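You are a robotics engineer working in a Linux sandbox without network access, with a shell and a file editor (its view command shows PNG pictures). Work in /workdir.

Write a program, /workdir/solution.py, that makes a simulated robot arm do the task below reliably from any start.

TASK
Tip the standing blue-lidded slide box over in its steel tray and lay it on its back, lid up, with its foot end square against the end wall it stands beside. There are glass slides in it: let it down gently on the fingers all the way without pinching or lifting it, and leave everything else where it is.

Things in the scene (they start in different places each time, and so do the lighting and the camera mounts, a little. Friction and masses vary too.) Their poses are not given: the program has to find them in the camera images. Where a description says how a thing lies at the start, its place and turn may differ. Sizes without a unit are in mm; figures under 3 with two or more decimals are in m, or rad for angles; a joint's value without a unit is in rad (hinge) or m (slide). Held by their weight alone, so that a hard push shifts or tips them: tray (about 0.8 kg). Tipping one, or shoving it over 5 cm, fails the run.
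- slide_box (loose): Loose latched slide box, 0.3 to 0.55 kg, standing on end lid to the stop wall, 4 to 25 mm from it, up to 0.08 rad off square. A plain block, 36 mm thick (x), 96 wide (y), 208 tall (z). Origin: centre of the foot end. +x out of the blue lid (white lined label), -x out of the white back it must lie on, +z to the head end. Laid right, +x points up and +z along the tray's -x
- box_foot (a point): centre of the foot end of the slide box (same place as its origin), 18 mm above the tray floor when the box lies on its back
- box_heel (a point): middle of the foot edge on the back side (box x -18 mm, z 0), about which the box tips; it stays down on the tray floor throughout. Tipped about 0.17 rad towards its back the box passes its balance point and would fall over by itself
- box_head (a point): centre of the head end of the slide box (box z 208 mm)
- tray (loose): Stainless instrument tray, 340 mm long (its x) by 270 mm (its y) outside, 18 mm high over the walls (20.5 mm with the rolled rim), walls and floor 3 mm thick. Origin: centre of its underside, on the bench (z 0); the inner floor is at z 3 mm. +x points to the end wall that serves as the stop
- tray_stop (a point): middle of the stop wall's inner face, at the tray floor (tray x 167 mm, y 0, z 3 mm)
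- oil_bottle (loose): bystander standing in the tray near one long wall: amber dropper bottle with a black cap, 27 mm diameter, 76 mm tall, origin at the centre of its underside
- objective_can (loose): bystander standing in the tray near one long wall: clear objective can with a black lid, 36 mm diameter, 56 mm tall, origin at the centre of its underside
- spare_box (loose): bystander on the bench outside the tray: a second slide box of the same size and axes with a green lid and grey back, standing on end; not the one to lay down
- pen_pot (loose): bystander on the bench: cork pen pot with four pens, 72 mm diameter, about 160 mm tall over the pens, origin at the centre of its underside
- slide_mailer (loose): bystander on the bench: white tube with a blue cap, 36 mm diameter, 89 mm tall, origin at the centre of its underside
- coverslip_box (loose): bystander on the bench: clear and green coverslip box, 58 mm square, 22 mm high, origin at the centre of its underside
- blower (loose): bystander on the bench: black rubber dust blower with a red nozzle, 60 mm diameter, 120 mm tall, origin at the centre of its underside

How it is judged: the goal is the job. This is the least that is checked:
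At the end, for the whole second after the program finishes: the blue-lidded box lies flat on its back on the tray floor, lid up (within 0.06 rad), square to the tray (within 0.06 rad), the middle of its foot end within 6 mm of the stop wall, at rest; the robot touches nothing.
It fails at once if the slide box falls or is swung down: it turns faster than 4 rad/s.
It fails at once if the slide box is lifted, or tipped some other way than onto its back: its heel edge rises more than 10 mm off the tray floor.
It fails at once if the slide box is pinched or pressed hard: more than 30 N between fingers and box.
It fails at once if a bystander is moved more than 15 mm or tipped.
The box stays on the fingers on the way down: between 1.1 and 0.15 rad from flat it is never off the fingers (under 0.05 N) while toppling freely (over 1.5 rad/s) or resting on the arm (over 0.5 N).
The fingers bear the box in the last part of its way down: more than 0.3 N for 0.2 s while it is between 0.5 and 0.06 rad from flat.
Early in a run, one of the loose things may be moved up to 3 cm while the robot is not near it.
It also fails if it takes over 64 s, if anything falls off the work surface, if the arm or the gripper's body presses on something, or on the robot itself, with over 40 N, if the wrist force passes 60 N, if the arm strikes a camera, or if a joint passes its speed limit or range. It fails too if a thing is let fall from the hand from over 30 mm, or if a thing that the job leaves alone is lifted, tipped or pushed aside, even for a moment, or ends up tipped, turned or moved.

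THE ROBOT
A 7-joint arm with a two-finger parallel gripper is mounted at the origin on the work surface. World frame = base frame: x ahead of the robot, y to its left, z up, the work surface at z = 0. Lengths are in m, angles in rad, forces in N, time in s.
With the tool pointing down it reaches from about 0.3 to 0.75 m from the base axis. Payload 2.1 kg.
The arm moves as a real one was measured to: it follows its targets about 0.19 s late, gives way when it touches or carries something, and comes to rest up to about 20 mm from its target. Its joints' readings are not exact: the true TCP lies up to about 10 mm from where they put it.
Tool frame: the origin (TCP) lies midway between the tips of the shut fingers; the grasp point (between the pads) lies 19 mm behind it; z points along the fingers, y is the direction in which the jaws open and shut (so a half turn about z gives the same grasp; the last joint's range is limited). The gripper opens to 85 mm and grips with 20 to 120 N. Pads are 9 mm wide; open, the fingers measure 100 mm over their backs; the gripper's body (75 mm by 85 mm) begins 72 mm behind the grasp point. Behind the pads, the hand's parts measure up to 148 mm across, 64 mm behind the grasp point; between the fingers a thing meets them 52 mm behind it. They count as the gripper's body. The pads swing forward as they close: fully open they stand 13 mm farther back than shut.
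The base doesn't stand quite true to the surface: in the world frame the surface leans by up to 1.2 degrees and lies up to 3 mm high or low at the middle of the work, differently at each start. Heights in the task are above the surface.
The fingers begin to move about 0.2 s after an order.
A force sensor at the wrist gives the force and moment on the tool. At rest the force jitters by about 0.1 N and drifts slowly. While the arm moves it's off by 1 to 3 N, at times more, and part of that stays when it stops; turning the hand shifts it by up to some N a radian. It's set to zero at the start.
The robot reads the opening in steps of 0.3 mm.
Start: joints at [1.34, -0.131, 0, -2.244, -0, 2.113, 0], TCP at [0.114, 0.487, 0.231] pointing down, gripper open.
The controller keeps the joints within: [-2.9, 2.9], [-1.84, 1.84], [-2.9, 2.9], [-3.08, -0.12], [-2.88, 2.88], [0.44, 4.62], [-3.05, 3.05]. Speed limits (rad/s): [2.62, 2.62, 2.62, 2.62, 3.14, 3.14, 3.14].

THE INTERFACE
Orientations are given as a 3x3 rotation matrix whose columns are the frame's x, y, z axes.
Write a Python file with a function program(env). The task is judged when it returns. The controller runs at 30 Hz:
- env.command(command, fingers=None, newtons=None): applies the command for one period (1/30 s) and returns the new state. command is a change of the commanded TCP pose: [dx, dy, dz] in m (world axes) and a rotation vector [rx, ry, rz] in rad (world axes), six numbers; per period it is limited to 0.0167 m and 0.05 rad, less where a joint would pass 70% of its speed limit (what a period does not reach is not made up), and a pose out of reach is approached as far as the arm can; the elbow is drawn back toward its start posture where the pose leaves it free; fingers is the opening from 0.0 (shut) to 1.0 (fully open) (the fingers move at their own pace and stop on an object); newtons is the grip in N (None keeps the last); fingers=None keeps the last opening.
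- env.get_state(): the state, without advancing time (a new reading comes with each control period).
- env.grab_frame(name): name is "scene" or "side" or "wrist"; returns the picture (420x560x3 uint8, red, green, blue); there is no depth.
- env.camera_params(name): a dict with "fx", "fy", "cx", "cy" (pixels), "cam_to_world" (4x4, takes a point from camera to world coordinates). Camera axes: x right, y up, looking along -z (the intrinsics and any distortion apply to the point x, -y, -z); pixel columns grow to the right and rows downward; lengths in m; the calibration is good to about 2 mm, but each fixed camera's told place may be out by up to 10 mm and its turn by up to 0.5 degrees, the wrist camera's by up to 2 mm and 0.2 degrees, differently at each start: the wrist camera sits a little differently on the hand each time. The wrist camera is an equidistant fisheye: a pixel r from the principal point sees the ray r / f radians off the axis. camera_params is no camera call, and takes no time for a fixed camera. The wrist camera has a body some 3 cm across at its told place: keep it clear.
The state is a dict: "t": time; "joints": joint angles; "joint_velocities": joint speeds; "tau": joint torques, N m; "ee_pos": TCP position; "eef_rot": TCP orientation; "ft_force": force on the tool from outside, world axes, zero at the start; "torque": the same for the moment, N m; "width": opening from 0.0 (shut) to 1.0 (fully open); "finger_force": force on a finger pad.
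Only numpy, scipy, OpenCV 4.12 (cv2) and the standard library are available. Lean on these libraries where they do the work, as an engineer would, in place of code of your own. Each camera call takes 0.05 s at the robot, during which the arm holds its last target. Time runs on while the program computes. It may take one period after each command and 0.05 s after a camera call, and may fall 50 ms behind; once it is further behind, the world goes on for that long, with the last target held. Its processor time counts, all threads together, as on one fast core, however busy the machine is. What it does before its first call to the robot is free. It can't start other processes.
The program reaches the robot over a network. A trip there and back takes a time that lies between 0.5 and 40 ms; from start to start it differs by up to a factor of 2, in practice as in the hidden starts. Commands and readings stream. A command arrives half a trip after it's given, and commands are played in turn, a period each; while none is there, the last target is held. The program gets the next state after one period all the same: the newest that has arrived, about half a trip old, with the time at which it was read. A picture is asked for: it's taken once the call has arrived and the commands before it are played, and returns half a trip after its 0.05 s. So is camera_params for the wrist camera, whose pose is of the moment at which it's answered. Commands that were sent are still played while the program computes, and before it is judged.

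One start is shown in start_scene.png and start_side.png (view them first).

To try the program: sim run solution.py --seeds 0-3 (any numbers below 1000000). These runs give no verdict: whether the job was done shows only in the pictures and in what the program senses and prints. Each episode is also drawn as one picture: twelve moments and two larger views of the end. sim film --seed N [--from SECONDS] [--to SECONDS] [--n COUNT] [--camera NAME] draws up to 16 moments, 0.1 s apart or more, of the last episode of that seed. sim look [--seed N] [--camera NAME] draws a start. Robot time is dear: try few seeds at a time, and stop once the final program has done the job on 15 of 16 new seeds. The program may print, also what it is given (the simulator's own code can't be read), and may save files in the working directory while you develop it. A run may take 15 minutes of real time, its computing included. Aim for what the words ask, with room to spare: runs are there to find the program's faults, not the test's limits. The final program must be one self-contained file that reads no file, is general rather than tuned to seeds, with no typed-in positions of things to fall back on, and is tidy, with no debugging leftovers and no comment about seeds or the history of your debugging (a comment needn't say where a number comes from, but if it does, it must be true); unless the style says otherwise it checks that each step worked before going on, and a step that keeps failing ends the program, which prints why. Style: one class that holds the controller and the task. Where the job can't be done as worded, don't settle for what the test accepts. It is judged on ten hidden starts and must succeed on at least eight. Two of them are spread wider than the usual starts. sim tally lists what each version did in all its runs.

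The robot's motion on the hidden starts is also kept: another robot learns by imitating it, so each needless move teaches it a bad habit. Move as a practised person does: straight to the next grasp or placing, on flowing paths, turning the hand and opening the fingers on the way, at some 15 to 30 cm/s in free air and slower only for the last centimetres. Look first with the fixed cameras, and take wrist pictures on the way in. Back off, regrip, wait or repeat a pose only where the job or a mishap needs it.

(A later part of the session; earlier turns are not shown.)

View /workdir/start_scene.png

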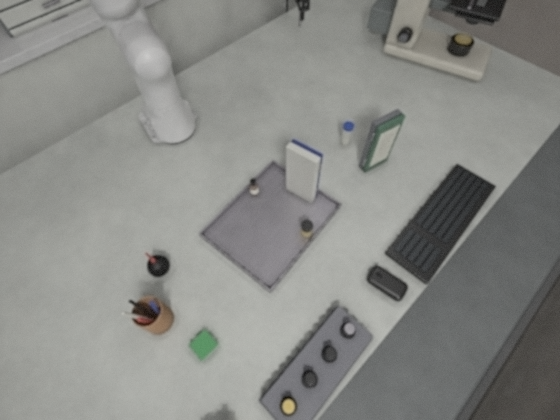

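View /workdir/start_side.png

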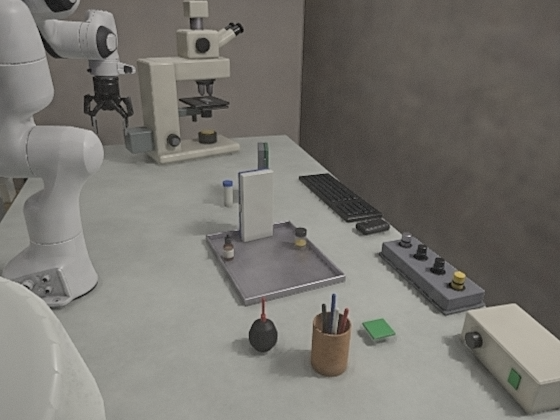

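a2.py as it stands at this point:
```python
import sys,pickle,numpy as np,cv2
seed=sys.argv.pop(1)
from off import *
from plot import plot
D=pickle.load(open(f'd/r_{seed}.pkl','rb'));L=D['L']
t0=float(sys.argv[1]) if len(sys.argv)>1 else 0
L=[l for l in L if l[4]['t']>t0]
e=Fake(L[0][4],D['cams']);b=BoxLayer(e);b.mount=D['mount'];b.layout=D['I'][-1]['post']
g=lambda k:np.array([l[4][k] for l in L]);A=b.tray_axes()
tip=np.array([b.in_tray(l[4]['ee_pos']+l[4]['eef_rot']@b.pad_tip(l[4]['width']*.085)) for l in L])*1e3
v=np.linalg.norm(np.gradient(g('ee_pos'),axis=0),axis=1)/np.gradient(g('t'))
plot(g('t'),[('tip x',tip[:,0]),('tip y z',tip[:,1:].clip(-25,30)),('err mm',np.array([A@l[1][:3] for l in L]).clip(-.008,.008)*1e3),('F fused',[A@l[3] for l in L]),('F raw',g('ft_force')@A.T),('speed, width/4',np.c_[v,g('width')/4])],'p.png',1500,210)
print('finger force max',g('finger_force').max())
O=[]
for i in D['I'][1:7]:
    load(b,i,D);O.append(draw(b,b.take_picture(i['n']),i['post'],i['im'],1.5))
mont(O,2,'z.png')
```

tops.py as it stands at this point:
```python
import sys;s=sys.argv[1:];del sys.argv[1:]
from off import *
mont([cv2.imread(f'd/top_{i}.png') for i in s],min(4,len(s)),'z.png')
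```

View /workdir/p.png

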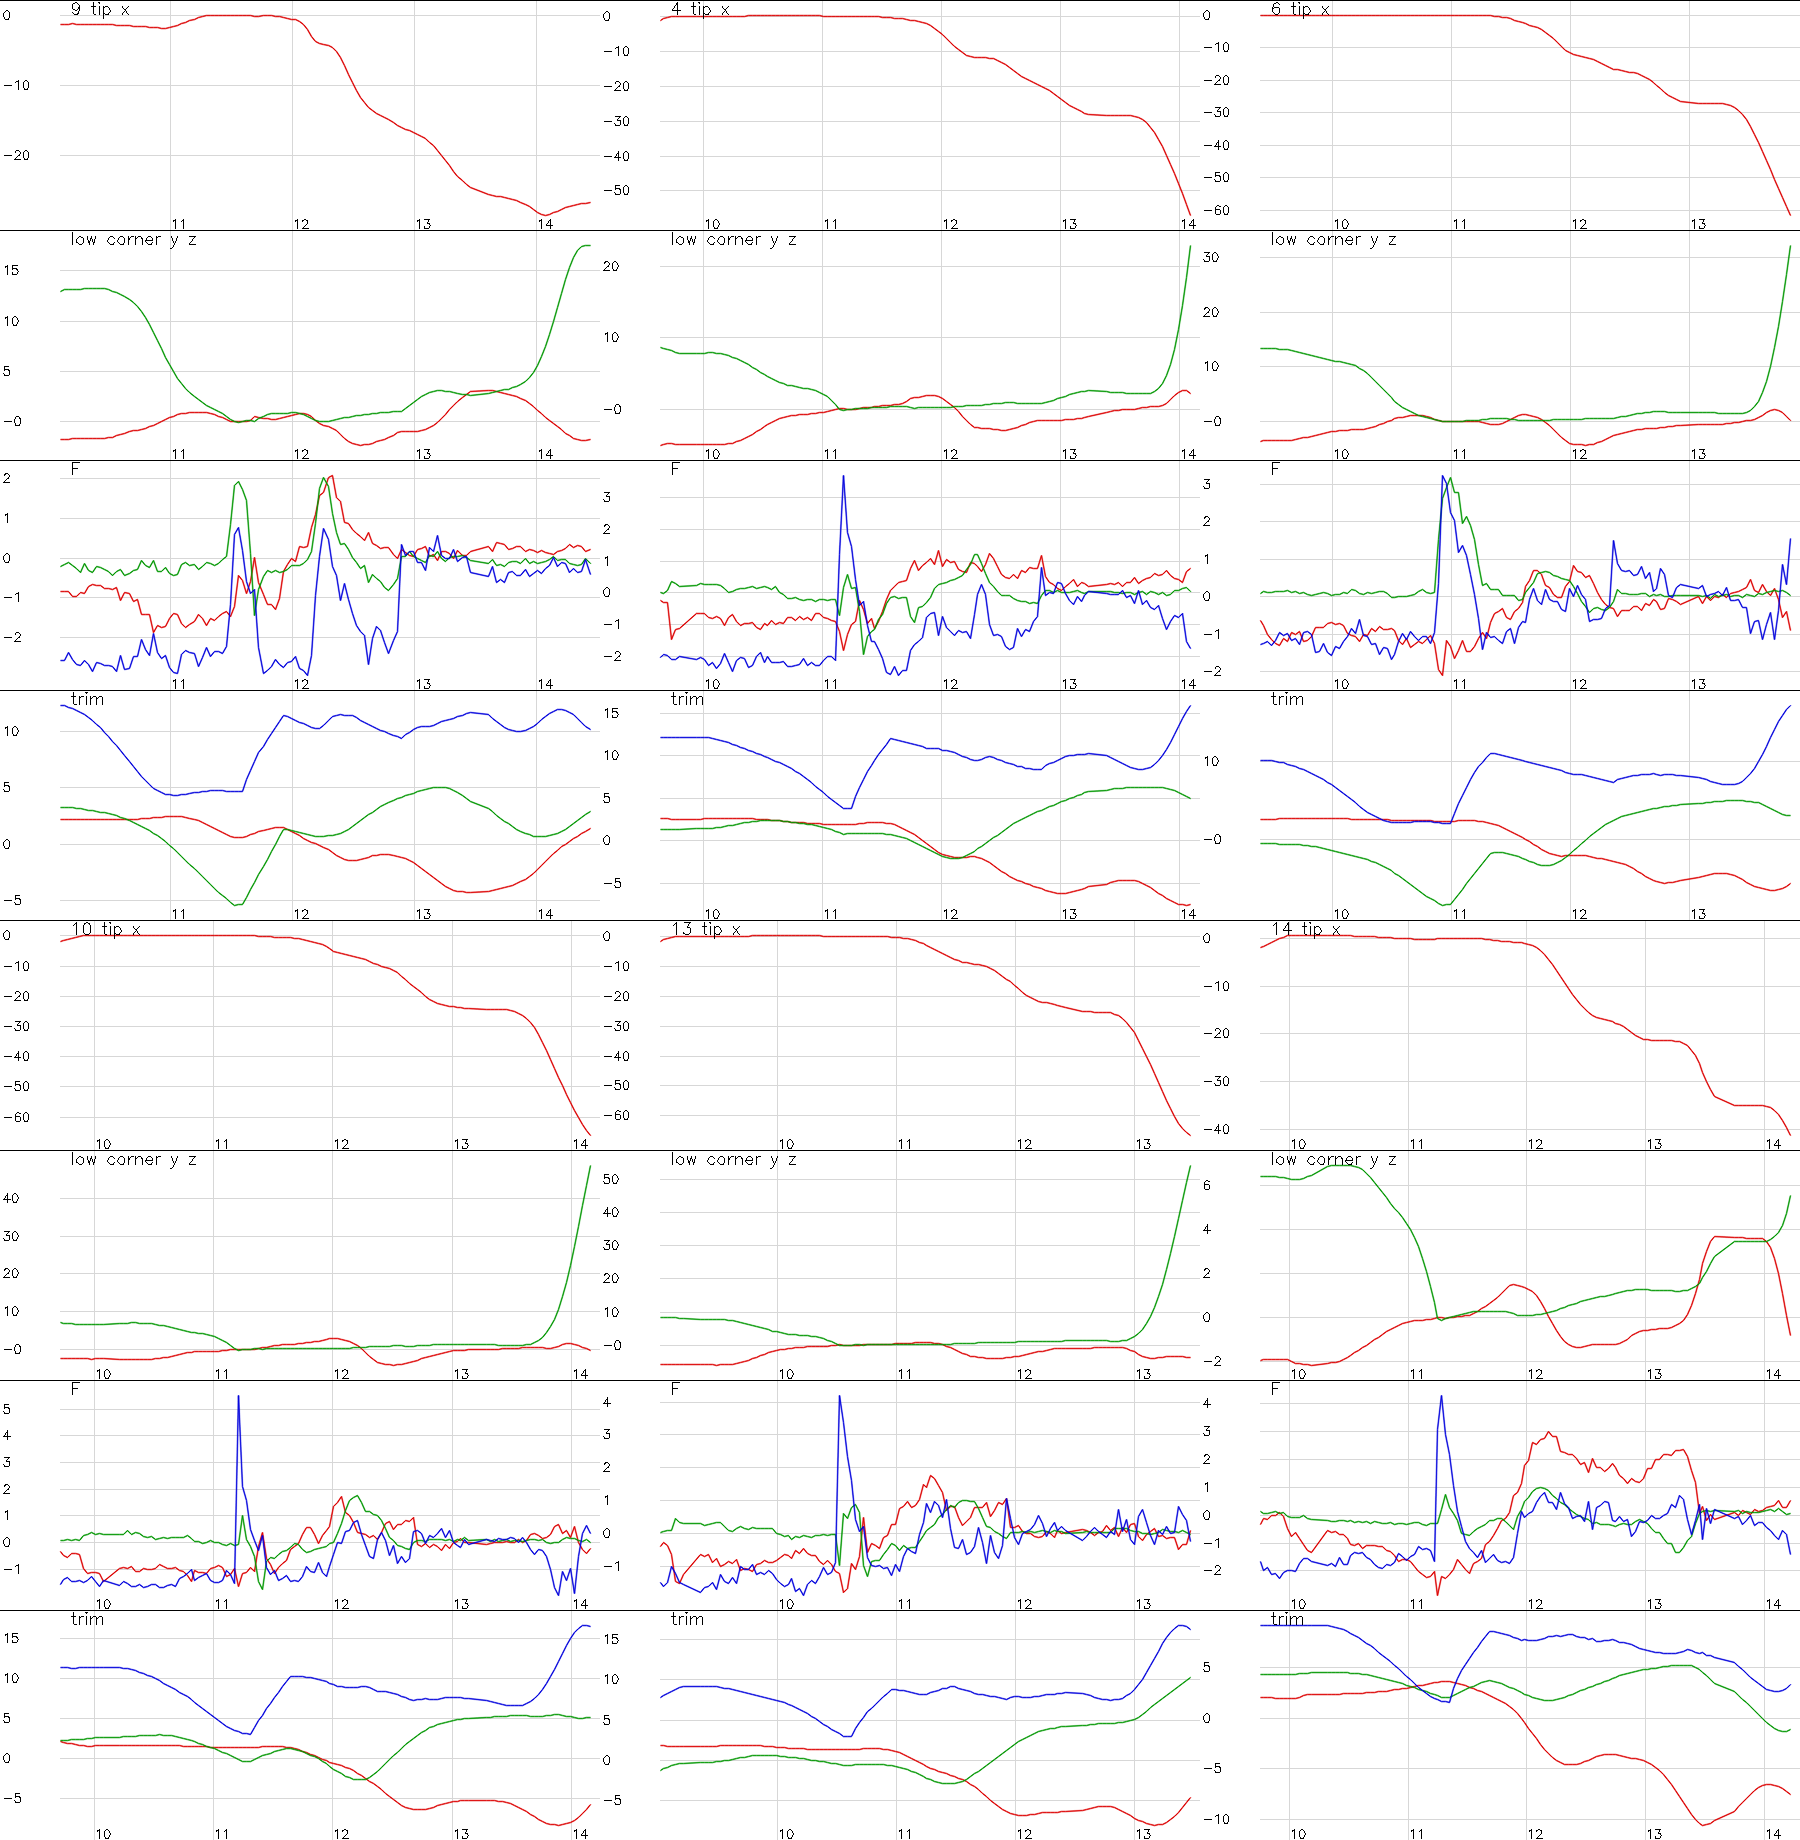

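```bash
cd /workdir; python3 - <<'E'
import pickle,numpy as np
np.set_printoptions(precision=4,suppress=True,linewidth=200)
for i in pickle.load(open('d/r_9.pkl','rb'))['I']: print(i['post'])
for s in range(3,15):
    I=pickle.load(open(f'd/r_{s}.pkl','rb'))['I'];l=I[4]['post']
    print(s,'pitch',np.array([i['post'][4] for i in I[1:5]]),'flat box',round(l[4]+np.pi/2-l[9],4),'heel',np.array([i['post'][6] for i in I[1:5]]),'yaw',np.array([i['post'][5] for i in I[1:5]]))
E
python3 a2.py 9 8; cp z.png z2.png; python3 tops.py 9 14 10 4
```

View /workdir/p.png

View /workdir/z.png

View /workdir/z2.png

```text
[ 0.5966 -0.0084  0.0022  0.0022 -0.0015  1.8623  0.124   0.0153  0.0648  0.    ]
[ 0.6054 -0.0203  0.0026 -0.0047  0.0387  1.8921  0.121   0.0022  0.0598 -0.    ]
[ 0.5934 -0.0168 -0.0015  0.0158  0.0421  1.8974  0.1293  0.0112  0.0654  1.0574]
[ 0.5941 -0.0154 -0.0001  0.0199  0.0399  1.8993  0.1659  0.012  -0.0003  1.4159]
[ 0.5913 -0.005  -0.0003  0.0337  0.0396  1.8993  0.1587  0.0128 -0.0089  1.5713]
[ 0.585   0.0042 -0.0003  0.0409  0.0396  1.8946  0.1587  0.0091 -0.0135  1.5707]
[ 0.5814  0.0154 -0.0002  0.0433  0.0401  1.8876  0.1584  0.0097 -0.0102  1.5698]
[ 0.5795  0.0269 -0.0002  0.0461  0.0412  1.8738  0.1579  0.0136 -0.0059  1.5705]
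3 pitch [0.0379 0.035  0.0335 0.0314] flat box 0.0193 heel [0.1053 0.1133 0.1638 0.1642] yaw [1.7556 1.757  1.7588 1.762 ]
4 pitch [0.0311 0.0262 0.0279 0.0288] flat box 0.0317 heel [0.1281 0.1258 0.1634 0.1643] yaw [1.4062 1.4168 1.4116 1.4114]
5 pitch [0.017  0.0166 0.0151 0.0133] flat box 0.0059 heel [0.1059 0.1188 0.1659 0.1665] yaw [1.5385 1.5484 1.5498 1.5548]
6 pitch [0.0313 0.0314 0.0263 0.025 ] flat box 0.0114 heel [0.1247 0.1353 0.1657 0.1667] yaw [1.6129 1.6209 1.6326 1.6356]
7 pitch [-0.0158 -0.0155 -0.0154 -0.0163] flat box -0.0025 heel [0.1262 0.1197 0.1486 0.1523] yaw [1.5081 1.5011 1.5023 1.5059]
8 pitch [0.0278 0.0265 0.027  0.0268] flat box 0.0237 heel [0.1247 0.1337 0.1685 0.1684] yaw [1.8946 1.9093 1.9058 1.9071]
9 pitch [0.0387 0.0421 0.0399 0.0396] flat box 0.039 heel [0.121  0.1293 0.1659 0.1587] yaw [1.8921 1.8974 1.8993 1.8993]
10 pitch [0.0173 0.0202 0.0165 0.0149] flat box 0.0191 heel [0.1191 0.1249 0.1686 0.1696] yaw [1.4477 1.4551 1.4609 1.4642]
11 pitch [0.0154 0.0157 0.0122 0.0116] flat box 0.0316 heel [0.102  0.1137 0.1685 0.1672] yaw [1.3608 1.3643 1.3724 1.3737]
12 pitch [0.0155 0.0185 0.0168 0.0164] flat box 0.0247 heel [0.1159 0.1282 0.1685 0.17  ] yaw [1.4737 1.4756 1.478  1.4807]
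13 pitch [0.0232 0.0219 0.0196 0.0185] flat box 0.0129 heel [0.1056 0.1207 0.1664 0.1691] yaw [1.5284 1.5364 1.5391 1.5405]
14 pitch [0.0004 0.007  0.0053 0.0063] flat box 0.0372 heel [0.1407 0.1301 0.1651 0.1641] yaw [1.9481 1.9358 1.9405 1.9395]
finger force max 2.9468720977239116
```

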